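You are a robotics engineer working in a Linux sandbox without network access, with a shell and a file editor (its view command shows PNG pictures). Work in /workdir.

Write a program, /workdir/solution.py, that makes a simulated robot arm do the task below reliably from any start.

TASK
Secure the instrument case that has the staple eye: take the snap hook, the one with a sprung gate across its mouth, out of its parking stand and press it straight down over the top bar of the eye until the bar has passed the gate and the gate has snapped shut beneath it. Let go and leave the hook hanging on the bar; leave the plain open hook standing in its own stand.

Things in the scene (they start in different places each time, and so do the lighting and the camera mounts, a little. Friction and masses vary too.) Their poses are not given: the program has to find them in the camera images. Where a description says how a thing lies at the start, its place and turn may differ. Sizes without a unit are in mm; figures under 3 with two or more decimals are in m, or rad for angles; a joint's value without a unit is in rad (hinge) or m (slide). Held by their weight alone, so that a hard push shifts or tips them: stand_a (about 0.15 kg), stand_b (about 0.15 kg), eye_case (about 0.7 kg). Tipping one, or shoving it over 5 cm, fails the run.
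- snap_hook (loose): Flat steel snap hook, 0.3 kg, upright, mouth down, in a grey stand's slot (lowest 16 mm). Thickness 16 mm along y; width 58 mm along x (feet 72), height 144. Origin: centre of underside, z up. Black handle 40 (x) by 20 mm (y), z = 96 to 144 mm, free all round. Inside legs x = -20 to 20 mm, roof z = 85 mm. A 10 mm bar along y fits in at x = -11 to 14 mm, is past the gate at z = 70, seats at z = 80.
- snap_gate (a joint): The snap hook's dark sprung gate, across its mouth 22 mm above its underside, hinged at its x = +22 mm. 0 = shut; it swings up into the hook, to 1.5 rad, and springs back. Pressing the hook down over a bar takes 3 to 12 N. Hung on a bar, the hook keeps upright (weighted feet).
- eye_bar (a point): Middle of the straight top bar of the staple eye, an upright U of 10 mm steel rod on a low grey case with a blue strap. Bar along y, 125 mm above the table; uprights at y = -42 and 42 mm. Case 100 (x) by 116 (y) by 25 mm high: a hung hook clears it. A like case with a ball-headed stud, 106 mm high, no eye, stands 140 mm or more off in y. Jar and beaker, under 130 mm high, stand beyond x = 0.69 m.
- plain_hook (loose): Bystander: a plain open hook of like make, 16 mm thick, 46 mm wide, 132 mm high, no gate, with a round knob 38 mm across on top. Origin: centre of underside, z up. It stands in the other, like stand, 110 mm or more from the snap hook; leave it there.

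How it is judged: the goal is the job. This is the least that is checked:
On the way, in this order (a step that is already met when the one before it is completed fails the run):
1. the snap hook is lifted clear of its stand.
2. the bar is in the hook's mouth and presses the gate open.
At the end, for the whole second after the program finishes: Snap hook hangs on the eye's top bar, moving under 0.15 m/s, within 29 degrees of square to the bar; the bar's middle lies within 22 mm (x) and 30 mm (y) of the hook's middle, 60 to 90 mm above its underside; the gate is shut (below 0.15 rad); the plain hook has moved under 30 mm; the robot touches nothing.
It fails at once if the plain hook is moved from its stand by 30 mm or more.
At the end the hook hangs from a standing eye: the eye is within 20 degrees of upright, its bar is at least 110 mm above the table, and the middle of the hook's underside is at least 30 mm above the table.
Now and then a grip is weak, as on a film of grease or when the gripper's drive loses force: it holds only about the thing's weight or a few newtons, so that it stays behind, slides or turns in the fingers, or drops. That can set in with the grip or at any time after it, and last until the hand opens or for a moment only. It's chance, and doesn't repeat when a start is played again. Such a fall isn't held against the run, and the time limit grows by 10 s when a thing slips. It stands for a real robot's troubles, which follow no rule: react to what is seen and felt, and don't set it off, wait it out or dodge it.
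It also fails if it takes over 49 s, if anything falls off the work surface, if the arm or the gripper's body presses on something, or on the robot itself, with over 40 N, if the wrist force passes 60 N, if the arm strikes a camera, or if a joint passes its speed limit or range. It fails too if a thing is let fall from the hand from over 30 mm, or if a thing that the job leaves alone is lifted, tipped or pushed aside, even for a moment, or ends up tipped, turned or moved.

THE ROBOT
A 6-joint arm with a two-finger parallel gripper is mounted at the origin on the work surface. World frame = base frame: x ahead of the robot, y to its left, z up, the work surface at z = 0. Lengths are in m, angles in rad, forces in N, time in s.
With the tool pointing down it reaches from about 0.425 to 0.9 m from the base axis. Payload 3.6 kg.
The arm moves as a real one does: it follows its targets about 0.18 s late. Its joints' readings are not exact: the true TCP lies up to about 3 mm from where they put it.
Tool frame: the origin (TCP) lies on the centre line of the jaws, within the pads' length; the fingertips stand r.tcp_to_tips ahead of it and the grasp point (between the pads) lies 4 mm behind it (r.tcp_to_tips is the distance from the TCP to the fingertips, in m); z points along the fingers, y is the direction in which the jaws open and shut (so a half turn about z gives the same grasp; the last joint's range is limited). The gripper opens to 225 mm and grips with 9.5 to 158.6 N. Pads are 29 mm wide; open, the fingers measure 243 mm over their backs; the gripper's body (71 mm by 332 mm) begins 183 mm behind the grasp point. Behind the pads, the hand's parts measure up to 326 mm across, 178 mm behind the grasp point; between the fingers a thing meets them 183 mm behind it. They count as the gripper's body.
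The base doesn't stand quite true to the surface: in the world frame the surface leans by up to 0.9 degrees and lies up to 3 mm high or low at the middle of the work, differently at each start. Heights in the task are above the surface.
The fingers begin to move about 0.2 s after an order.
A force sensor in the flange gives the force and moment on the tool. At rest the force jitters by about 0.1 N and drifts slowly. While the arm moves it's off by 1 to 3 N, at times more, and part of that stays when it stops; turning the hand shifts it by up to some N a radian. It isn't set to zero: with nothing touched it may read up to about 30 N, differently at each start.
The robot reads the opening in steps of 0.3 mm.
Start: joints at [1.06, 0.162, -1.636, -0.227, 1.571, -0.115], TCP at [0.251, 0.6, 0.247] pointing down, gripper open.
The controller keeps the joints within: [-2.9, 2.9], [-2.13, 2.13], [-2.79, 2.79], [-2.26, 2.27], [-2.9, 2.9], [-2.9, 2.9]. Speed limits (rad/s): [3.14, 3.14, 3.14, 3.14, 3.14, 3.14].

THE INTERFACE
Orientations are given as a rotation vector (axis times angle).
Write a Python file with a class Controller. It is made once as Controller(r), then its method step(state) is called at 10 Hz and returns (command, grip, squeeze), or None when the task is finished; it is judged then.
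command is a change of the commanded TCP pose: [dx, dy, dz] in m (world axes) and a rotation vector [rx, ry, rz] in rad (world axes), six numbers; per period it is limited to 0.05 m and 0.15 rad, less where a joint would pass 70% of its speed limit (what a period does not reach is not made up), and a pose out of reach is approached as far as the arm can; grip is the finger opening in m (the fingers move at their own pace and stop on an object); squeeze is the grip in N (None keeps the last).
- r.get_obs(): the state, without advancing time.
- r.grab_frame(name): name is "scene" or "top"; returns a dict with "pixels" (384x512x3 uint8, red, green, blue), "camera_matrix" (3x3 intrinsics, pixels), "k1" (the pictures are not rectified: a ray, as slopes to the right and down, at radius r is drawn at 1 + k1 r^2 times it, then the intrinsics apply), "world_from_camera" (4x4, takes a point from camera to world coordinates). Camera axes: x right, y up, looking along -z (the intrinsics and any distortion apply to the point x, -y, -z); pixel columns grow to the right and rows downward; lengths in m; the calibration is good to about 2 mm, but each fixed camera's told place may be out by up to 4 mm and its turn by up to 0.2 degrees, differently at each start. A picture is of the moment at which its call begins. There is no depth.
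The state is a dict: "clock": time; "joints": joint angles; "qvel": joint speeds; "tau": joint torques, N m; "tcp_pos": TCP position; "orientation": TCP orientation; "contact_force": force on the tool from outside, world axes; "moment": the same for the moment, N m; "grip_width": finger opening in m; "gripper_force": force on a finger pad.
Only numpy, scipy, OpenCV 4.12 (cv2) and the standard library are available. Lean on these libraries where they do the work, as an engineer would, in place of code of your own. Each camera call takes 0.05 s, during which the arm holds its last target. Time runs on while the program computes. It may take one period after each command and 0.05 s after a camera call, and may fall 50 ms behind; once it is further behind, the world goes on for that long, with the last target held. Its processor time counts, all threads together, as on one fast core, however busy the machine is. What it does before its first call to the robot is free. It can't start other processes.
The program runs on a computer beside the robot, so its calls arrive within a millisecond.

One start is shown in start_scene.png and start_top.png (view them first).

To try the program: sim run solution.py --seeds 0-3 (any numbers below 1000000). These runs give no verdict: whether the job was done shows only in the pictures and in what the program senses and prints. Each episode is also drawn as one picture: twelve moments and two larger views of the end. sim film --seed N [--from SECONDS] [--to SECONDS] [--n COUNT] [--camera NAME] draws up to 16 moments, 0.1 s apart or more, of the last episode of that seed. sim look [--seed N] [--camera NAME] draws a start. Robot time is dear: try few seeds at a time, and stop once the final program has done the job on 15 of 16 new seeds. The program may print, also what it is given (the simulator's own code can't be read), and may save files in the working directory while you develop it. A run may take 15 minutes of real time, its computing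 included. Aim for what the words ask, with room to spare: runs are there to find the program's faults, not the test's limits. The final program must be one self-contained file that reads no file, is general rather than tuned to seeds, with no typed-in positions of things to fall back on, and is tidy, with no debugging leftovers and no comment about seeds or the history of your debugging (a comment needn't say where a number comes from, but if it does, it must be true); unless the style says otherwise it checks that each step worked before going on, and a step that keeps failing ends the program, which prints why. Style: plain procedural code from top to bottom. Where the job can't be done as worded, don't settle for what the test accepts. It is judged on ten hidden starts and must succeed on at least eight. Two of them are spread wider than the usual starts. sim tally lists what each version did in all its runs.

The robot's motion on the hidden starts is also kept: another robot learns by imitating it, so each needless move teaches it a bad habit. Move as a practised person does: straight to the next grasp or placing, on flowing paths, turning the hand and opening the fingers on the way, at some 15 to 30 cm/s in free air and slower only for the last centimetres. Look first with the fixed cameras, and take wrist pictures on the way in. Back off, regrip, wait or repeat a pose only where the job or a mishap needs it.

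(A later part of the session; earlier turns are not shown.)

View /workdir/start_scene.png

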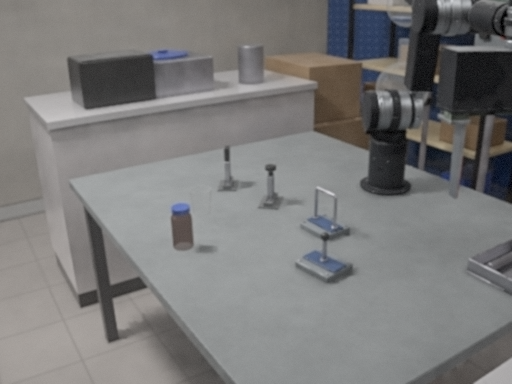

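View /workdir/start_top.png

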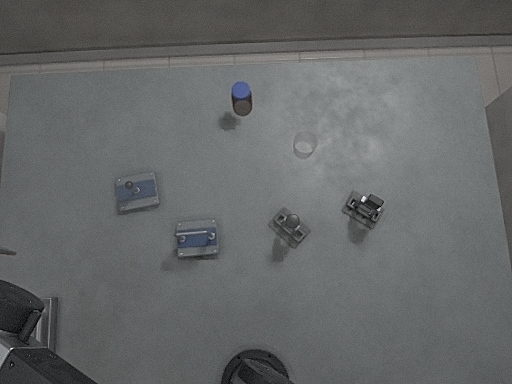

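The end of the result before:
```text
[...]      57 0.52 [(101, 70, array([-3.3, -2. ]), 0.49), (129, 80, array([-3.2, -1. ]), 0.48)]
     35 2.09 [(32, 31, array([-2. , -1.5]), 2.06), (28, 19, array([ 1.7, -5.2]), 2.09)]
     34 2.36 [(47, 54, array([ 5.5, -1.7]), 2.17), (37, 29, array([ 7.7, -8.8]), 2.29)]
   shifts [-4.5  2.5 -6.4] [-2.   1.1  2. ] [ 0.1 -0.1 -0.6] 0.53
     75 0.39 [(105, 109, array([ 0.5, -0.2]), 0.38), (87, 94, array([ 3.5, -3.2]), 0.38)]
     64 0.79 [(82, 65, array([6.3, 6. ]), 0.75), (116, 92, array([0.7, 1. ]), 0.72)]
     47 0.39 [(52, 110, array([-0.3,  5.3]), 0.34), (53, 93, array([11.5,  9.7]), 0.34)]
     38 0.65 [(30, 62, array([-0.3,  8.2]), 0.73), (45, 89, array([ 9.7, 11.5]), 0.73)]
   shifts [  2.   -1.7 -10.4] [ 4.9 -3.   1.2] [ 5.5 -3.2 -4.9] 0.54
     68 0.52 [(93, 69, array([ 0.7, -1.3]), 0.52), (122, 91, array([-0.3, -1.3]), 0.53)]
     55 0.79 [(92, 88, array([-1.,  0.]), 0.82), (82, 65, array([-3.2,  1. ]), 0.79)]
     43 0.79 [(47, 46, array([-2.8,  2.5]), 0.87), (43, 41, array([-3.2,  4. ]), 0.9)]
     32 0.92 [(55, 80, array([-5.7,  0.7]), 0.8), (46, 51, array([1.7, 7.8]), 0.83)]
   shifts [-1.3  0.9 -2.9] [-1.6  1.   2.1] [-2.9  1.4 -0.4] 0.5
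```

```bash
cd /workdir; mkdir -p logs; cat > m1.py <<'E'

def fuse(top, scene, place, shift):
    sight = [place - v["world_from_camera"][:3, 3] for v in (top, scene)]
    across = [np.eye(3) - np.outer(s, s) / (s @ s) for s in sight]
    weight = across[0] + 0.8 * across[1] + np.diag([0, 0, 1.0])
    return place + np.linalg.solve(weight, 0.8 * across[1] @ shift)

def survey(r,st):
    top, scene = (prepare([r.grab_frame(n) for _ in range(2)]) for n in ("top","scene"))
    cs,mask=straps(plan_view(top,.025))
    res=[[examine(top,scene,s,g,.006,yaw+np.arange(-2,3)*.06) for s in(EYE_CASE,STUD_CASE)] for g,yaw in cs]
    eye=max(res,key=lambda q:sum(q[0][3:])-sum(q[1][3:]))[0]
    pts=lattice(PLAN_X,PLAN_Y).reshape(*mask.shape,2); rad=np.linalg.norm(pts,axis=2)
    free=(rad>.35)&(rad<.85)&(cv2.distanceTransform(1-mask,cv2.DIST_L2,3)*PLAN_STEP>.05)&(np.linalg.norm(pts-[.25,.6],axis=2)>.2)
    res=[[examine(top,scene,s,g,.006,yaw+np.arange(-1,2)*.07) for s in(SNAP_IN_STAND,PLAIN_IN_STAND)] for g,yaw,_ in stands(plan_view(top,.02),free,4)]
    q=sorted(res,key=lambda q:-max(sum(q[0][3:]),sum(q[1][3:])))[:2]
    hook=max(q,key=lambda q:sum(q[0][3:])-sum(q[1][3:]))[0]
    print(hook,eye)
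    return [(fuse(top,scene,o[0],o[2]),o[1]) for o in(hook,eye)]
DOWN=np.array([[0,1,0],[1,0,0],[0,0,-1.]])
class Arm: pass
def cart(p): return np.array([p[0]*np.cos(p[1]),p[0]*np.sin(p[1]),p[2]])
def polar(x,h): return np.array([np.hypot(*x[:2]),np.arctan2(x[1],x[0]),x[2],h])
def step(a,p):
    c=np.r_[cart(p)-cart(a.p),0,0,p[3]-a.p[3]]; a.p=p
    a.st=yield c,a.grip,a.sq
def glide(a,legs,stop=None):
    path=[a.p]
    for p,v in legs:
        d=p-path[-1]; L=np.linalg.norm([d[0],d[1]*(p[0]-d[0]/2),d[2]])
        n=int(np.ceil(max(L/v,abs(d[3])/1.2,.01)/.1))
        path+=list(np.linspace(path[-1],p,n+1)[1:])
    w=5
    path=np.array([path[0]]*(w-2)+path+[path[-1]]*(w-1))
    for p in np.lib.stride_tricks.sliding_window_view(path,w,0).mean(-1):
        yield from step(a,p)
        if stop and stop(): return
def wait(a,n):
    for _ in range(n): yield from step(a,a.p)
def heading(a,x,yaw):
    b=np.arctan2(x[1],x[0]); h=a.p[3]+b-a.p[1]
    return h+(yaw-h+np.pi/2)%np.pi-np.pi/2
def job(r,st):
    a=Arm();a.st=st;R=Rotation.from_rotvec(st['orientation']).as_matrix()
    a.p=polar(st['tcp_pos'],np.arctan2(R[1,1],R[0,1]));a.grip=.075;a.sq=25
    (hp,hy),(ep,ey)=survey(r,st); print(hp,hy,ep,ey)
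    Z=np.array([0,0,1.]);h=heading(a,hp,hy); G=.114
    g=hp+Z*(G+.004)
    yield from glide(a,[(polar(g+Z*.10,h),.28),(polar(g+Z*.02,h),.16),(polar(g,h),.08)])
    yield from wait(a,2)
    a.grip=0.0
    yield from wait(a,10); print('grip',a.st['clock'],a.st['tcp_pos']-g,a.st['grip_width'])
    h2=heading(a,ep,ey); b=ep+Z*(.125+G)
    yield from glide(a,[(polar(g+Z*.02,h),.08),(polar(g+Z*.175,h),.22),(polar(b+Z*.055,h2),.25),(polar(b+Z*.02,h2),.1)])
    yield from wait(a,4); r.grab_frame('scene'); r.grab_frame('top')
    f0=a.st['contact_force']; print('hover',a.st['clock'],a.st['tcp_pos']-b)
    while a.st['contact_force'][2]-f0[2]<(14 if a.p[2]>b[2]-.07 else 5) and a.p[2]>b[2]-.095:
        yield from step(a,a.p-[0,0,.002,0])
    yield from wait(a,5); print('seat',a.st['clock'],a.st['tcp_pos']-b)
    a.grip=.075
    yield from wait(a,7)
    yield from glide(a,[(a.p+[0,0,.08,0],.2)])
    yield from wait(a,2); r.grab_frame('scene'); r.grab_frame('top')
class Controller:
    def __init__(s,r): s.r=r;s.j=None
    def step(s,st):
        try:
            if s.j is None: s.j=job(s.r,st); return next(s.j)
            return s.j.send(st)
        except StopIteration: return None
E
cat > wrap.py <<'E'

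import pickle
_C=Controller
class _R:
    def __init__(s,r,L): s._r=r;s.L=L;s.tcp_to_tips=r.tcp_to_tips
    def get_obs(s): return s._r.get_obs()
    def grab_frame(s,n):
        st=s._r.get_obs();f=s._r.grab_frame(n); s.L['frames'].append((n,st,f)); return f
class Controller:
    def __init__(s,r):
        s.L=dict(frames=[],steps=[]); s.c=_C(_R(r,s.L)); s.name=None
    def step(s,st):
        if s.name is None:
            s.name='%06d'%(int(abs(st['contact_force'][0])*1e6)%1000000); print('LOG',s.name)
        try: o=s.c.step(st)
        except BaseException:
            pickle.dump(s.L,open(f'/workdir/logs/{s.name}.pkl','wb')); raise
        s.L['steps'].append((st,o))
        if o is None or len(s.L['steps'])%20==0: pickle.dump(s.L,open(f'/workdir/logs/{s.name}.pkl','wb'))
        return o
E
cat vis.py m1.py wrap.py > dev.py; sim run dev.py --seeds 0-2; python3 -c "import matplotlib"
```

```text
seed 0: ran (19.67 s, 0.28 s of it while the program computed)
  peaks (forces smoothed over 0.04 s; joint_speed as a share of its limit): {'wrist_N': 9.48, 'joint_speed': 0.26}
  printed:
    LOG 845539
    (array([ 0.622  , -0.23826,  0.     ]), np.float64(0.5635987755982987), array([-0.00992315,  0.00446156,  0.00437   ]), np.float64(124.93730855915928), np.float64(97.2795545488596)) (array([0.531  , 0.04274, 0.     ]), np.float64(0.0), array([-0.00560562,  0.00352156,  0.002     ]), np.float64(121.01736682339106), np.float64(83.69822619855404))
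    [ 0.61678158 -0.23637191  0.00249932] 0.5635987755982987 [0.52814938 0.04393322 0.00094579] 0.0
    grip 6.575 [0.00011266 0.00016567 0.00053185] 0.039888
    hover 10.075 [0.00022368 0.00027106 0.02205751]
    seat 16.475 [ 0.00014635  0.00030015 -0.09546169]
seed 1: ran (20.77 s, 0.28 s of it while the program computed)
  peaks (forces smoothed over 0.04 s; joint_speed as a share of its limit): {'wrist_N': 4.08, 'joint_speed': 0.2}
  printed:
    LOG 991538
    (array([ 0.47076, -0.234  ,  0.     ]), np.float64(1.1708972450961723), array([ 0.00370062, -0.00208995, -0.00275   ]), np.float64(106.12862006910146), np.float64(96.64293192029001)) (array([0.55818411, 0.33297376, 0.        ]), np.float64(0.4626424924733613), array([ 0.00531182, -0.00435677, -0.00963   ]), np.float64(140.19839203963056), np.float64(180.65865753148682))
    [ 0.47271014 -0.234796   -0.00129118] 1.1708972450961723 [ 0.56245036  0.33338914 -0.0033245 ] 0.4626424924733613
    grip 6.375 [1.39522193e-04 7.06409352e-06 6.07079046e-04] 0.039888
    hover 11.175 [0.00025683 0.00020059 0.02073494]
    seat 17.575 [ 0.00016783  0.00022954 -0.09545605]
seed 2: ran (19.92 s, 0.22 s of it while the program computed)
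  peaks (forces smoothed over 0.04 s; joint_speed as a share of its limit): {'wrist_N': 21.73, 'joint_speed': 0.19}
  printed:
    LOG 511145
    (array([ 0.503 , -0.2535,  0.    ]), np.float64(0.6866984694978735), array([-0.00848443,  0.00453419, -0.00963   ]), np.float64(116.42154019325972), np.float64(93.19705650955439)) (array([0.60638052, 0.3524843 , 0.        ]), np.float64(0.2182933332762588), array([-0.00454136,  0.00352684, -0.00375   ]), np.float64(150.35655160993338), np.float64(132.98887496680254))
    [ 0.50019662 -0.25015898 -0.00286823] 0.6866984694978735 [ 0.60512579  0.35499684 -0.00120789] 0.2182933332762588
    grip 6.4167 [1.06899836e-04 6.11779605e-05 5.76196257e-04] 0.039888
    hover 11.3167 [0.00028562 0.00028027 0.02082027]
    seat 16.7167 [ 0.00250313  0.00135567 -0.07176612]
seed 0 drawn, picture: /workdir/pics/film_17_0.png
seed 1 drawn, picture: /workdir/pics/film_17_1.png
seed 2 drawn, picture: /workdir/pics/film_17_2.png
3 run
Traceback (most recent call last):
  File "<string>", line 1, in <module>
    import matplotlib
ModuleNotFoundError: No module named 'matplotlib'
```

```bash
cd /workdir; cat > pl.py <<'E'
import pickle,sys,numpy as np
from scipy.spatial.transform import Rotation as Ro
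L=pickle.load(open(f'logs/{sys.argv[1]}.pkl','rb'));t0,t1=float(sys.argv[2]),float(sys.argv[3]);k=int(sys.argv[4]) if len(sys.argv)>4 else 1
S=L['steps'];c=S[0][0]['tcp_pos'].copy();f0=None
for i,(s,o) in enumerate(S):
    if t0<=s['clock']<=t1:
        R=Ro.from_rotvec(s['orientation']).as_matrix();B=np.array([R[:,1],np.cross([0,0,1],R[:,1]),[0,0,1]])
        if f0 is None:f0=s['contact_force'];m0=s['moment']
        if i%k==0: print('%5.1f z%6.1f lag%5.1f F %5.1f %5.1f %5.1f M %5.2f %5.2f %5.2f w%5.1f g%5.1f'%(s['clock'],s['tcp_pos'][2]*1e3,(s['tcp_pos'][2]-c[2])*1e3,*(B@(s['contact_force']-f0)),*(B@(s['moment']-m0)),s['grip_width']*1e3,s['gripper_force']))
    if o: c=c+o[0][:3]
E
python3 pl.py 845539 5 19.7; echo; python3 pl.py 991538 11 18.5 2; echo;python3 pl.py 511145 11.2 18.5
```

View /workdir/pics/film_17_0.png

View /workdir/pics/film_17_2.png

```text
  5.1 z 145.5 lag 17.0 F   0.0   0.0   0.0 M  0.00  0.00  0.00 w 75.1 g  0.0
  5.2 z 136.2 lag 11.7 F   0.8   0.5   0.4 M  0.01 -0.01  0.01 w 75.1 g  0.0
  5.3 z 129.6 lag  7.8 F  -0.1  -0.1   0.9 M -0.00 -0.00  0.01 w 75.1 g  0.0
  5.4 z 125.3 lag  4.8 F  -0.5  -1.0   1.4 M -0.01 -0.00  0.01 w 75.1 g  0.0
  5.5 z 122.8 lag  2.3 F  -0.3  -0.7   1.5 M -0.00  0.00 -0.00 w 75.1 g  0.0
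  5.6 z 121.7 lag  1.2 F  -0.4  -0.7   1.5 M  0.01 -0.01  0.00 w 75.1 g  0.0
  5.7 z 121.3 lag  0.9 F  -0.6  -0.5   1.9 M  0.01 -0.02  0.01 w 75.1 g  0.0
  5.8 z 121.2 lag  0.7 F  -0.4  -0.5   2.0 M  0.01 -0.03  0.00 w 75.1 g  0.0
  5.9 z 121.1 lag  0.6 F  -0.6  -0.7   2.1 M -0.01  0.00 -0.00 w 66.8 g  0.0
  6.0 z 121.1 lag  0.6 F  -0.7  -0.9   2.1 M -0.03  0.01 -0.01 w 53.7 g  0.0
  6.1 z 121.0 lag  0.5 F   0.3  -1.1   0.5 M  0.06  0.17  0.02 w 40.4 g  0.9
  6.2 z 121.0 lag  0.5 F  -0.4  -1.3   1.0 M -0.11 -0.09 -0.00 w 39.9 g 25.0
  6.3 z 121.0 lag  0.5 F  -0.3  -0.7   0.8 M -0.03 -0.10  0.01 w 39.9 g 25.0
  6.4 z 121.0 lag  0.5 F  -0.5  -0.8   0.5 M -0.06 -0.07 -0.00 w 39.9 g 25.0
  6.5 z 121.0 lag  0.5 F  -0.4  -1.0   0.9 M -0.03 -0.09 -0.00 w 39.9 g 25.0
  6.6 z 121.0 lag  0.5 F  -0.3  -0.8   0.6 M -0.05 -0.11  0.00 w 39.9 g 25.0
  6.7 z 121.1 lag -0.8 F  -0.3  -0.8   0.8 M -0.05 -0.10 -0.00 w 39.9 g 25.0
  6.8 z 121.0 lag -3.5 F  -0.3  -0.6   0.8 M -0.05 -0.11  0.00 w 39.9 g 25.0
  6.9 z 121.0 lag -7.5 F  -3.5  -0.0  15.3 M  0.34  1.22  0.00 w 39.9 g 25.0
  7.0 z 121.2 lag-15.2 F  -1.5   0.8   0.4 M  0.55  0.37  0.00 w 39.9 g 25.0
  7.1 z 125.2 lag-23.0 F  -0.0  -1.1  -3.9 M -0.01 -0.01 -0.01 w 39.9 g 25.0
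  7.2 z 137.0 lag-25.4 F  -0.2  -1.6  -1.7 M  0.03 -0.04  0.02 w 39.9 g 25.0
  7.3 z 150.9 lag-28.4 F  -0.0  -0.4  -2.9 M  0.00 -0.00  0.01 w 39.6 g 25.0
  7.4 z 166.4 lag-32.3 F  -1.1  -0.5   0.5 M  0.01  0.01 -0.00 w 19.9 g  0.0
  7.5 z 184.0 lag-34.0 F  -0.4  -1.6   0.9 M  0.03 -0.01 -0.00 w  2.8 g  0.0
  7.6 z 202.8 lag-34.6 F  -1.3  -0.8  -0.3 M  0.02  0.01  0.01 w  0.6 g  0.0
  7.7 z 222.0 lag-34.8 F   0.7  -1.4   0.7 M -0.01 -0.01 -0.01 w  0.6 g  0.0
  7.8 z 241.1 lag-31.2 F  -0.6  -0.9   1.7 M  0.04  0.02  0.03 w  0.6 g  0.0
  7.9 z 258.3 lag-25.5 F  -0.2   0.1   3.0 M  0.22 -0.13  0.01 w  0.6 g  0.0
  8.0 z 272.4 lag-19.2 F   1.5   0.8   2.1 M  0.19 -0.11  0.00 w  0.6 g  0.0
  8.1 z 282.8 lag-12.6 F   0.1   0.0   2.1 M  0.21 -0.09  0.02 w  0.6 g  0.0
  8.2 z 291.0 lag -4.4 F   2.0  -0.9  -0.4 M  0.09 -0.17 -0.00 w  0.6 g  0.0
  8.3 z 298.0 lag  2.7 F  -0.2   1.1   3.3 M  0.10 -0.01  0.01 w  0.6 g  0.0
  8.4 z 299.2 lag  3.9 F   2.0   1.6   1.9 M  0.01 -0.02 -0.00 w  0.6 g  0.0
  8.5 z 299.2 lag  4.0 F   2.6   0.1   2.4 M -0.03 -0.03  0.01 w  0.6 g  0.0
  8.6 z 299.0 lag  3.8 F   1.1   0.9  -0.2 M -0.02 -0.04  0.00 w  0.6 g  0.0
  8.7 z 298.9 lag  3.8 F   1.4   1.6   0.3 M -0.03 -0.03  0.03 w  0.6 g  0.0
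  8.8 z 298.9 lag  3.8 F  -0.7   1.3   1.4 M -0.05 -0.05  0.03 w  0.6 g  0.0
  8.9 z 299.1 lag  4.1 F   3.0   0.6  -0.2 M -0.06 -0.08  0.03 w  0.6 g  0.0
  9.0 z 299.3 lag  6.1 F   3.3   1.5   3.6 M -0.15 -0.09  0.02 w  0.6 g  0.0
  9.1 z 298.2 lag  8.5 F   3.7   0.8   3.2 M -0.17 -0.14  0.01 w  0.6 g  0.0
  9.2 z 294.5 lag 10.1 F   4.7   0.3   1.7 M -0.20 -0.29  0.02 w  0.6 g  0.0
  9.3 z 289.9 lag 12.4 F   4.1   0.2   2.6 M -0.17 -0.19  0.02 w  0.6 g  0.0
  9.4 z 284.1 lag 13.6 F   4.4   0.5   2.5 M -0.13 -0.18  0.03 w  0.6 g  0.0
  9.5 z 276.8 lag 11.6 F   3.9   1.4   2.0 M -0.08 -0.15  0.04 w  0.6 g  0.0
  9.6 z 270.4 lag  8.7 F   3.6   1.2   0.9 M -0.07 -0.13  0.04 w  0.6 g  0.0
  9.7 z 266.2 lag  6.2 F   3.6   2.0   2.0 M -0.04 -0.13  0.03 w  0.6 g  0.0
  9.8 z 263.6 lag  3.7 F   4.0   1.4   1.4 M -0.02 -0.14  0.03 w  0.6 g  0.0
  9.9 z 262.5 lag  2.6 F   3.9   1.3   1.8 M -0.04 -0.11  0.02 w  0.6 g  0.0
 10.0 z 262.1 lag  2.2 F   4.1   1.5   2.0 M -0.01 -0.13  0.03 w  0.6 g  0.0
 10.1 z 262.0 lag  2.1 F   4.1   1.5   2.2 M -0.03 -0.13  0.02 w  0.6 g  0.0
 10.3 z 261.8 lag  3.8 F   4.4   1.7   3.3 M -0.01 -0.17  0.03 w  0.6 g  0.0
 10.4 z 260.2 lag  4.3 F   3.8   1.6   2.0 M -0.04 -0.12  0.04 w  0.6 g  0.0
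 10.5 z 258.0 lag  4.1 F   3.5   1.2   2.0 M -0.03 -0.11  0.03 w  0.6 g  0.0
 10.6 z 255.9 lag  3.9 F   4.0   1.5   2.2 M -0.03 -0.12  0.06 w  0.6 g  0.0
 10.7 z 253.8 lag  3.9 F   3.6   1.6   2.5 M -0.03 -0.11  0.04 w  0.6 g  0.0
 10.8 z 251.8 lag  3.8 F   4.4   1.6   2.2 M -0.03 -0.11  0.02 w  0.6 g  0.0
 10.9 z 249.7 lag  3.8 F   4.1   1.5   2.0 M -0.04 -0.11  0.03 w  0.6 g  0.0
 11.0 z 247.8 lag  3.8 F   3.7   1.6   1.8 M -0.03 -0.12  0.04 w  0.6 g  0.0
 11.1 z 245.8 lag  3.8 F   4.0   1.2   1.3 M -0.04 -0.10  0.03 w  0.6 g  0.0
 11.2 z 243.8 lag  3.8 F   4.6   1.2   1.4 M -0.04 -0.13  0.02 w  0.6 g  0.0
 11.3 z 241.8 lag  3.8 F   4.6   1.3   1.9 M -0.04 -0.12  0.03 w  0.6 g  0.0
 11.4 z 239.8 lag  3.8 F   4.1   1.7   1.7 M -0.03 -0.12  0.04 w  0.6 g  0.0
 11.5 z 237.8 lag  3.8 F   3.8   1.4   0.8 M -0.03 -0.12  0.02 w  0.6 g  0.0
 11.6 z 235.7 lag  3.8 F   3.8   1.2   1.9 M -0.04 -0.11  0.04 w  0.6 g  0.0
 11.7 z 233.8 lag  3.8 F   4.0   1.8   2.2 M -0.05 -0.13  0.03 w  0.6 g  0.0
 11.8 z 231.7 lag  3.8 F   3.8   1.6   2.1 M -0.02 -0.12  0.01 w  0.6 g  0.0
 11.9 z 229.8 lag  3.8 F   4.2   1.8   1.5 M -0.01 -0.12  0.03 w  0.6 g  0.0
 12.0 z 227.7 lag  3.8 F   3.5   1.8   1.6 M -0.04 -0.10  0.04 w  0.6 g  0.0
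 12.1 z 225.8 lag  3.8 F   3.6   1.1   1.6 M -0.04 -0.10  0.02 w  0.6 g  0.0
 12.2 z 223.8 lag  3.8 F   3.7   1.4   1.5 M -0.04 -0.13  0.03 w  0.6 g  0.0
 12.3 z 221.8 lag  3.8 F   4.2   0.8   1.7 M -0.05 -0.13  0.03 w  0.6 g  0.0
 12.4 z 219.8 lag  3.8 F   4.2   1.0   1.6 M -0.04 -0.12  0.05 w  0.6 g  0.0
 12.5 z 217.8 lag  3.8 F   4.2   0.9   2.3 M -0.03 -0.12  0.02 w  0.6 g  0.0
 12.6 z 215.8 lag  3.8 F   3.7   0.8   1.9 M -0.04 -0.12  0.02 w  0.6 g  0.0
 12.7 z 213.7 lag  3.8 F   4.1   1.4   1.7 M -0.03 -0.11  0.02 w  0.6 g  0.0
 12.8 z 211.8 lag  3.8 F   3.8   1.0   1.5 M -0.05 -0.11  0.06 w  0.6 g  0.0
 12.9 z 209.8 lag  3.8 F   4.1   1.1   2.0 M -0.05 -0.12  0.02 w  0.6 g  0.0
 13.0 z 207.7 lag  3.8 F   3.5   1.7   2.1 M -0.02 -0.12  0.02 w  0.6 g  0.0
 13.1 z 205.8 lag  3.8 F   3.3   1.2   1.8 M -0.04 -0.11  0.04 w  0.6 g  0.0
 13.2 z 203.7 lag  3.8 F   3.9   1.2   2.1 M -0.05 -0.12  0.02 w  0.6 g  0.0
 13.3 z 201.8 lag  3.8 F   4.2   1.3   1.2 M -0.01 -0.12  0.03 w  0.6 g  0.0
 13.4 z 199.7 lag  3.8 F   4.0   1.0   1.7 M -0.03 -0.13  0.02 w  0.6 g  0.0
 13.5 z 197.7 lag  3.8 F   4.6   1.1   2.1 M -0.04 -0.13  0.02 w  0.6 g  0.0
 13.6 z 195.7 lag  3.8 F   3.9   1.4   1.5 M -0.04 -0.09  0.02 w  0.6 g  0.0
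 13.7 z 193.8 lag  3.8 F   3.7   1.3   2.0 M -0.03 -0.12  0.04 w  0.6 g  0.0
 13.8 z 191.7 lag  3.8 F   3.8   1.5   2.2 M -0.03 -0.10  0.03 w  0.6 g  0.0
 13.9 z 189.7 lag  3.8 F   4.3   1.0   1.9 M -0.04 -0.14  0.03 w  0.6 g  0.0
 14.0 z 187.7 lag  3.8 F   4.8   1.2   3.0 M -0.06 -0.10  0.02 w  0.6 g  0.0
 14.1 z 185.7 lag  3.8 F   3.8   0.9   2.4 M -0.03 -0.11  0.04 w  0.6 g  0.0
 14.2 z 183.8 lag  3.8 F   4.1   0.9   2.1 M -0.04 -0.11  0.03 w  0.6 g  0.0
 14.3 z 181.7 lag  3.8 F   3.9   1.5   1.9 M -0.04 -0.12  0.01 w  0.6 g  0.0
 14.4 z 179.8 lag  3.8 F   3.8   1.7   2.1 M -0.03 -0.11  0.04 w  0.6 g  0.0
 14.5 z 177.7 lag  3.8 F   3.8   1.4   2.0 M -0.02 -0.11  0.02 w  0.6 g  0.0
 14.6 z 175.7 lag  3.8 F   4.0   1.6   2.0 M -0.02 -0.14  0.03 w  0.6 g  0.0
 14.7 z 173.8 lag  3.8 F   3.8   1.2   1.6 M -0.03 -0.11  0.04 w  0.6 g  0.0
 14.8 z 171.8 lag  3.8 F   3.7   1.4   2.3 M -0.04 -0.11  0.03 w  0.6 g  0.0
 14.9 z 169.7 lag  3.8 F   3.8   1.7   1.5 M -0.03 -0.10  0.03 w  0.6 g  0.0
 15.0 z 167.7 lag  3.8 F   4.1   1.0   1.8 M -0.03 -0.11  0.04 w  0.6 g  0.0
 15.1 z 165.8 lag  3.8 F   4.2   1.1   2.2 M -0.02 -0.13  0.04 w  0.6 g  0.0
 15.2 z 163.7 lag  3.8 F   4.1   1.1   2.1 M -0.05 -0.12  0.03 w  0.6 g  0.0
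 15.3 z 161.7 lag  3.8 F   3.8   1.4   1.7 M -0.04 -0.12  0.03 w  0.6 g  0.0
 15.4 z 159.8 lag  3.8 F   3.6   1.7   1.9 M -0.03 -0.15  0.03 w  0.6 g  0.0
 15.5 z 157.8 lag  3.8 F   4.0   1.4   1.7 M -0.03 -0.14  0.02 w  0.6 g  0.0
 15.6 z 155.7 lag  3.8 F   4.0   1.9   2.1 M -0.02 -0.10  0.01 w  0.6 g  0.0
 15.7 z 153.7 lag  3.8 F   3.0   1.4   1.7 M -0.03 -0.11  0.04 w  0.6 g  0.0
 15.8 z 151.8 lag  3.8 F   3.6   0.9   1.6 M -0.03 -0.12  0.02 w  0.6 g  0.0
 15.9 z 149.8 lag  3.8 F   3.8   1.2   1.9 M -0.05 -0.13  0.04 w  0.6 g  0.0
 16.0 z 147.8 lag  3.8 F   3.9   0.7   1.7 M -0.05 -0.13  0.05 w  0.6 g  0.0
 16.1 z 145.8 lag  1.9 F   3.7   1.3   1.7 M -0.05 -0.12  0.03 w  0.6 g  0.0
 16.2 z 144.9 lag  0.9 F   4.1   1.2   1.7 M -0.04 -0.12  0.03 w  0.6 g  0.0
 16.3 z 144.6 lag  0.6 F   3.9   1.3   1.9 M -0.04 -0.10  0.02 w  0.6 g  0.0
 16.4 z 144.5 lag  0.6 F   4.2   1.4   1.8 M -0.05 -0.12  0.04 w  0.6 g  0.0
 16.5 z 144.5 lag  0.5 F   4.0   1.0   1.9 M -0.04 -0.12  0.02 w  0.6 g  0.0
 16.6 z 144.5 lag  0.5 F   4.1   1.2   1.9 M -0.04 -0.14  0.04 w  0.6 g  0.0
 16.7 z 144.5 lag  0.5 F   4.0   0.6   2.1 M -0.08 -0.11  0.03 w  0.6 g  0.0
 16.8 z 144.4 lag  0.5 F   3.8   1.2   1.3 M -0.05 -0.06  0.03 w  8.9 g  0.0
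 16.9 z 144.5 lag  0.5 F   3.8   1.1   1.2 M -0.04 -0.07  0.03 w 21.6 g  0.0
 17.0 z 144.5 lag  0.5 F   3.9   1.3   1.2 M -0.03 -0.06  0.04 w 35.2 g  0.0
 17.1 z 144.5 lag  0.5 F   3.9   1.0   1.1 M -0.03 -0.05  0.05 w 48.5 g  0.0
 17.2 z 144.5 lag  0.5 F   3.8   1.2   1.2 M -0.03 -0.07  0.05 w 62.0 g  0.0
 17.3 z 144.5 lag -2.7 F   4.0   1.0   1.7 M -0.03 -0.12  0.03 w 72.9 g  0.0
 17.4 z 144.3 lag -9.2 F   2.5   1.6   4.6 M -0.00  0.11  0.01 w 74.8 g  0.0
 17.5 z 144.7 lag-18.4 F   4.0   0.6  -2.6 M -0.05 -0.21  0.01 w 75.1 g  0.0
 17.6 z 153.7 lag-22.2 F   4.4   0.2  -0.9 M -0.05 -0.10  0.03 w 75.1 g  0.0
 17.7 z 165.6 lag-26.3 F   4.8   0.1   0.2 M -0.04 -0.08  0.02 w 75.1 g  0.0
 17.8 z 179.1 lag-25.6 F   4.3   0.9   0.6 M -0.05 -0.11  0.02 w 75.1 g  0.0
 17.9 z 192.7 lag-21.7 F   3.3   0.6   1.2 M -0.04 -0.09  0.02 w 75.1 g  0.0
 18.0 z 204.0 lag-16.7 F   4.6   0.4   2.7 M -0.02 -0.12  0.04 w 75.1 g  0.0
 18.1 z 212.8 lag-11.1 F   4.0   0.4   2.0 M -0.06 -0.13  0.04 w 75.1 g  0.0
 18.2 z 219.1 lag -4.9 F   4.0   1.7   1.5 M -0.06 -0.10  0.02 w 75.1 g  0.0
 18.3 z 222.2 lag -1.8 F   4.0   1.5   1.6 M -0.04 -0.13  0.03 w 75.1 g  0.0

 11.1 z 256.6 lag  1.0 F   0.0   0.0   0.0 M  0.00  0.00  0.00 w  0.6 g  0.0
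 11.4 z 256.2 lag  2.5 F   0.4  -0.2   0.4 M -0.01 -0.01  0.02 w  0.6 g  0.0
 11.6 z 253.4 lag  3.7 F  -0.1  -0.1  -0.0 M -0.02 -0.01  0.03 w  0.6 g  0.0
 11.8 z 249.5 lag  3.8 F   0.1   0.0  -0.2 M -0.01 -0.00  0.02 w  0.6 g  0.0
 12.0 z 245.5 lag  3.8 F  -0.3  -0.9   0.2 M -0.01  0.02 -0.01 w  0.6 g  0.0
 12.2 z 241.5 lag  3.8 F  -0.2   0.1   0.0 M -0.02 -0.00  0.03 w  0.6 g  0.0
 12.4 z 237.5 lag  3.8 F  -0.3  -0.3  -0.2 M -0.02  0.01  0.02 w  0.6 g  0.0
 12.6 z 233.5 lag  3.8 F   0.1   0.1   0.6 M -0.00  0.02  0.02 w  0.6 g  0.0
 12.8 z 229.5 lag  3.8 F  -0.3  -0.0   0.4 M -0.02 -0.01  0.02 w  0.6 g  0.0
 13.0 z 225.5 lag  3.8 F   0.3  -0.3   0.3 M  0.00 -0.01  0.02 w  0.6 g  0.0
 13.2 z 221.5 lag  3.8 F   0.1   0.4   0.3 M -0.01  0.00  0.01 w  0.6 g  0.0
 13.4 z 217.5 lag  3.8 F   0.3   0.3   0.2 M -0.03 -0.01  0.02 w  0.6 g  0.0
 13.6 z 213.5 lag  3.8 F  -0.1  -0.2   0.1 M -0.01 -0.01  0.03 w  0.6 g  0.0
 13.8 z 209.5 lag  3.8 F   0.2  -0.2  -0.2 M -0.02  0.00 -0.00 w  0.6 g  0.0
 14.0 z 205.5 lag  3.8 F   0.2   0.0   0.2 M -0.01 -0.01 -0.00 w  0.6 g  0.0
 14.2 z 201.5 lag  3.8 F   0.4  -0.1   0.8 M -0.01 -0.00  0.02 w  0.6 g  0.0
 14.4 z 197.5 lag  3.8 F  -0.4   0.1   0.4 M -0.01 -0.01  0.01 w  0.6 g  0.0
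 14.6 z 193.5 lag  3.9 F   0.0   0.6  -0.1 M -0.01  0.00  0.01 w  0.6 g  0.0
 14.8 z 189.5 lag  3.8 F   0.4  -0.2  -0.3 M -0.02  0.00  0.02 w  0.6 g  0.0
 15.0 z 185.5 lag  3.8 F  -0.1  -0.2   0.3 M -0.02  0.01  0.01 w  0.6 g  0.0
 15.2 z 181.5 lag  3.8 F  -0.2  -0.2  -0.2 M -0.01 -0.00  0.01 w  0.6 g  0.0
 15.4 z 177.5 lag  3.8 F   0.2  -0.9  -0.2 M -0.03 -0.01  0.03 w  0.6 g  0.0
 15.6 z 173.5 lag  3.8 F  -0.4   0.1  -0.2 M  0.00  0.02  0.02 w  0.6 g  0.0
 15.8 z 169.5 lag  3.8 F   0.1   0.2  -0.8 M -0.04  0.01  0.01 w  0.6 g  0.0
 16.0 z 165.5 lag  3.8 F  -0.3  -0.3   0.1 M -0.02 -0.02  0.02 w  0.6 g  0.0
 16.2 z 161.5 lag  3.8 F  -0.3   0.5   0.2 M -0.01 -0.00  0.02 w  0.6 g  0.0
 16.4 z 157.5 lag  3.8 F  -0.1  -0.2   0.4 M -0.02  0.01  0.02 w  0.6 g  0.0
 16.6 z 153.5 lag  3.8 F   0.2   0.2  -0.2 M -0.01  0.01  0.01 w  0.6 g  0.0
 16.8 z 149.5 lag  3.8 F   0.0  -0.3  -0.1 M -0.02 -0.02  0.03 w  0.6 g  0.0
 17.0 z 145.5 lag  3.8 F  -0.4  -0.1   0.2 M -0.01  0.01  0.01 w  0.6 g  0.0
 17.2 z 141.6 lag  1.9 F   0.4   0.3  -0.5 M -0.01  0.01  0.00 w  0.6 g  0.0
 17.4 z 140.4 lag  0.7 F  -0.1  -0.0  -0.3 M -0.03 -0.00  0.02 w  0.6 g  0.0
 17.6 z 140.2 lag  0.5 F  -0.1   0.1  -0.1 M -0.02  0.01  0.02 w  0.6 g  0.0
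 17.8 z 140.2 lag  0.5 F   0.1   0.1  -0.0 M -0.03 -0.01  0.02 w  0.6 g  0.0
 18.0 z 140.2 lag  0.6 F  -0.0   0.1   0.5 M -0.03  0.05  0.04 w 21.6 g  0.0
 18.2 z 140.2 lag  0.5 F  -0.1  -0.0   0.3 M -0.02  0.02  0.04 w 48.5 g  0.0
 18.4 z 140.2 lag -2.7 F   0.1  -0.0   0.2 M -0.01 -0.01 -0.00 w 72.9 g  0.0

 11.2 z 258.8 lag  1.0 F   0.0   0.0   0.0 M  0.00  0.00  0.00 w 39.9 g 25.0
 11.3 z 258.6 lag  0.8 F   0.0   0.1   0.1 M  0.00 -0.03 -0.01 w 39.9 g 25.0
 11.5 z 258.3 lag  2.5 F  -0.1   0.4   0.2 M -0.00 -0.02 -0.01 w 39.9 g 25.0
 11.6 z 257.3 lag  3.5 F  -0.2   0.0  -0.2 M -0.00 -0.02  0.01 w 39.9 g 25.0
 11.7 z 255.5 lag  3.7 F  -0.4   0.1   0.2 M -0.01 -0.02  0.01 w 39.9 g 25.0
 11.8 z 253.6 lag  3.8 F  -0.2   0.6   0.4 M  0.01 -0.03  0.00 w 39.9 g 25.0
 11.9 z 251.6 lag  3.8 F  -0.0   0.1   0.2 M -0.01  0.01  0.01 w 39.9 g 25.0
 12.0 z 249.6 lag  3.8 F   0.1   0.3  -0.2 M  0.01  0.00 -0.01 w 39.9 g 25.0
 12.1 z 247.6 lag  3.8 F  -0.2   0.3  -0.8 M -0.01 -0.02  0.00 w 39.9 g 25.0
 12.2 z 245.6 lag  3.8 F  -0.5   0.6  -0.0 M  0.00  0.00  0.01 w 39.9 g 25.0
 12.3 z 243.6 lag  3.8 F  -0.1   0.3  -0.0 M -0.00 -0.01  0.00 w 39.9 g 25.0
 12.4 z 241.6 lag  3.8 F   0.0   0.1   0.1 M  0.01  0.01 -0.00 w 39.9 g 25.0
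 12.5 z 239.6 lag  3.8 F  -0.2   1.0  -0.5 M -0.01 -0.00  0.00 w 39.9 g 25.0
 12.6 z 237.6 lag  3.8 F   0.0   0.8   0.0 M  0.00  0.00  0.00 w 39.9 g 25.0
 12.7 z 235.6 lag  3.8 F  -0.1   0.6   0.3 M  0.02  0.01  0.00 w 39.9 g 25.0
 12.8 z 233.6 lag  3.8 F   0.1  -0.1   0.2 M  0.01  0.00 -0.00 w 39.9 g 25.0
 12.9 z 231.6 lag  3.8 F   0.6  -0.0  -0.2 M -0.00 -0.00 -0.00 w 39.9 g 25.0
 13.0 z 229.7 lag  3.9 F   0.0   0.2  -0.1 M -0.00  0.01 -0.01 w 39.9 g 25.0
 13.1 z 227.6 lag  3.8 F  -0.1   0.2  -0.1 M -0.00 -0.02  0.00 w 39.9 g 25.0
 13.2 z 225.7 lag  3.9 F   0.6   0.5   1.2 M  0.02 -0.16  0.00 w 39.9 g 25.0
 13.3 z 223.9 lag  4.1 F  -0.1  -0.1   1.8 M  0.03 -0.11  0.01 w 39.9 g 25.0
 13.4 z 221.9 lag  4.1 F   0.5   0.4   2.0 M -0.00 -0.08 -0.00 w 39.9 g 25.0
 13.5 z 219.9 lag  4.1 F   0.1   0.1   2.3 M -0.01 -0.00 -0.00 w 39.9 g 25.0
 13.6 z 217.8 lag  4.0 F  -0.3   0.7   2.8 M  0.00  0.07  0.02 w 39.9 g 25.0
 13.7 z 215.8 lag  4.0 F  -0.3   0.6   2.6 M -0.01  0.17  0.00 w 39.9 g 25.0
 13.8 z 213.8 lag  4.1 F  -0.7   0.6   2.8 M  0.00  0.25 -0.02 w 39.9 g 25.0
 13.9 z 211.8 lag  4.0 F  -1.2   0.2   3.1 M  0.02  0.38 -0.01 w 39.9 g 25.0
 14.0 z 209.8 lag  4.0 F  -0.7   0.7   2.8 M -0.01  0.46  0.00 w 39.9 g 25.0
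 14.1 z 207.8 lag  4.0 F  -1.7   0.2   3.0 M  0.01  0.56  0.00 w 39.9 g 25.0
 14.2 z 205.8 lag  4.0 F  -1.3   0.1   2.8 M  0.01  0.63 -0.01 w 39.9 g 25.0
 14.3 z 203.7 lag  4.0 F  -2.1  -0.2   3.0 M  0.01  0.72  0.00 w 39.9 g 25.0
 14.4 z 201.8 lag  4.0 F  -2.2   0.3   2.9 M  0.02  0.78 -0.00 w 39.9 g 25.0
 14.5 z 199.7 lag  3.9 F  -1.9   0.3   2.4 M  0.00  0.84 -0.01 w 39.9 g 25.0
 14.6 z 197.7 lag  3.9 F  -2.1  -0.3   3.1 M  0.01  0.89  0.01 w 39.9 g 25.0
 14.7 z 195.7 lag  3.9 F  -2.6   0.2   2.6 M  0.04  0.91 -0.02 w 39.9 g 25.0
 14.8 z 193.6 lag  3.8 F  -1.8   0.2   2.3 M  0.03  0.94  0.01 w 39.9 g 25.0
 14.9 z 191.6 lag  3.8 F  -1.7   0.1   2.5 M  0.01  0.95 -0.01 w 39.9 g 25.0
 15.0 z 189.5 lag  3.7 F  -2.7   0.3   1.3 M  0.02  1.30 -0.01 w 39.9 g 25.0
 15.1 z 186.7 lag  2.9 F   1.1  -0.3  -0.7 M -0.03 -0.12 -0.01 w 39.9 g 25.0
 15.2 z 184.9 lag  3.1 F   0.1   0.1  -0.3 M  0.02 -0.09  0.01 w 39.9 g 25.0
 15.3 z 183.1 lag  3.3 F   1.8   0.1   0.6 M  0.03 -0.60  0.02 w 39.9 g 25.0
 15.4 z 181.3 lag  3.5 F   1.1   0.5   0.4 M  0.01 -0.63  0.01 w 39.9 g 25.0
 15.5 z 179.4 lag  3.6 F   1.8   0.3   0.6 M  0.03 -0.61  0.02 w 39.9 g 25.0
 15.6 z 177.5 lag  3.7 F   1.6   0.5   0.6 M  0.00 -0.61  0.01 w 39.9 g 25.0
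 15.7 z 175.6 lag  3.8 F   1.2   0.4   0.3 M  0.01 -0.61  0.01 w 39.9 g 25.0
 15.8 z 173.6 lag  3.8 F   1.6  -0.2   0.5 M  0.01 -0.60  0.01 w 39.9 g 25.0
 15.9 z 171.6 lag  3.8 F   1.4  -0.7   0.3 M  0.02 -0.61  0.04 w 39.9 g 25.0
 16.0 z 169.6 lag  3.8 F   1.5   0.8   0.7 M  0.00 -0.59  0.03 w 39.9 g 25.0
 16.1 z 167.6 lag  3.8 F   1.9  -0.0   0.2 M  0.01 -0.59  0.01 w 39.9 g 25.0
 16.2 z 166.1 lag  4.3 F   5.6   1.1  13.2 M  0.30 -2.23  0.03 w 39.9 g 24.9
 16.3 z 166.0 lag  4.2 F   5.7   1.5  19.6 M  0.42 -2.50  0.04 w 39.9 g 24.9
 16.4 z 166.0 lag  4.2 F   6.5   1.8  22.6 M  0.49 -2.83  0.03 w 39.9 g 24.9
 16.5 z 166.0 lag  4.2 F   6.6   1.8  23.3 M  0.51 -2.91  0.04 w 39.9 g 24.9
 16.6 z 166.0 lag  4.2 F   7.0   1.6  23.3 M  0.50 -2.94  0.05 w 39.9 g 24.9
 16.7 z 166.0 lag  4.2 F   6.6   1.7  23.6 M  0.52 -2.97  0.02 w 39.9 g 24.9
 16.8 z 166.0 lag  4.2 F   6.8   1.8  23.5 M  0.50 -2.96  0.02 w 39.9 g 24.9
 16.9 z 166.0 lag  4.2 F   6.7   1.8  23.5 M  0.51 -2.97  0.04 w 39.9 g 24.9
 17.0 z 163.9 lag  2.1 F  -0.7   0.0   1.9 M -0.03  0.04  0.00 w 48.2 g  0.1
 17.1 z 163.1 lag  1.3 F  -0.4  -0.4   2.4 M -0.01  0.05  0.01 w 61.2 g  0.0
 17.2 z 163.0 lag  1.2 F   0.1   0.1   3.2 M  0.01 -0.02 -0.02 w 72.6 g  0.0
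 17.3 z 162.9 lag  1.1 F   0.1   0.2   3.2 M  0.00 -0.01 -0.03 w 74.8 g  0.0
 17.4 z 162.9 lag  1.1 F   0.0   0.1   3.2 M  0.01 -0.01 -0.00 w 75.1 g  0.0
 17.5 z 162.9 lag -2.1 F   0.4   1.0   3.9 M  0.12 -0.06 -0.01 w 75.1 g  0.0
 17.6 z 161.8 lag -9.6 F  -0.7   0.6   5.2 M  0.00  0.06 -0.02 w 75.1 g  0.0
 17.7 z 160.8 lag-20.2 F   0.4   0.9  -0.8 M  0.09 -0.05  0.02 w 75.1 g  0.0
 17.8 z 169.1 lag-24.7 F  -0.7   0.4   1.5 M -0.00  0.06  0.01 w 75.1 g  0.0
 17.9 z 182.7 lag-27.1 F   0.3   1.2   3.0 M  0.01  0.06  0.02 w 75.1 g  0.0
 18.0 z 197.0 lag-25.6 F   1.4   1.7   4.1 M  0.02  0.02  0.01 w 75.1 g  0.0
 18.1 z 210.6 lag-21.6 F  -0.9  -0.1   3.6 M -0.00  0.01 -0.01 w 75.1 g  0.0
 18.2 z 222.1 lag-16.5 F  -0.8   0.8   3.6 M  0.01  0.04  0.01 w 75.1 g  0.0
 18.3 z 231.3 lag-10.5 F  -1.1   0.3   4.1 M  0.00  0.02 -0.00 w 75.1 g  0.0
 18.4 z 237.5 lag -4.3 F   0.3   0.2   3.8 M  0.00 -0.00  0.00 w 75.1 g  0.0
```

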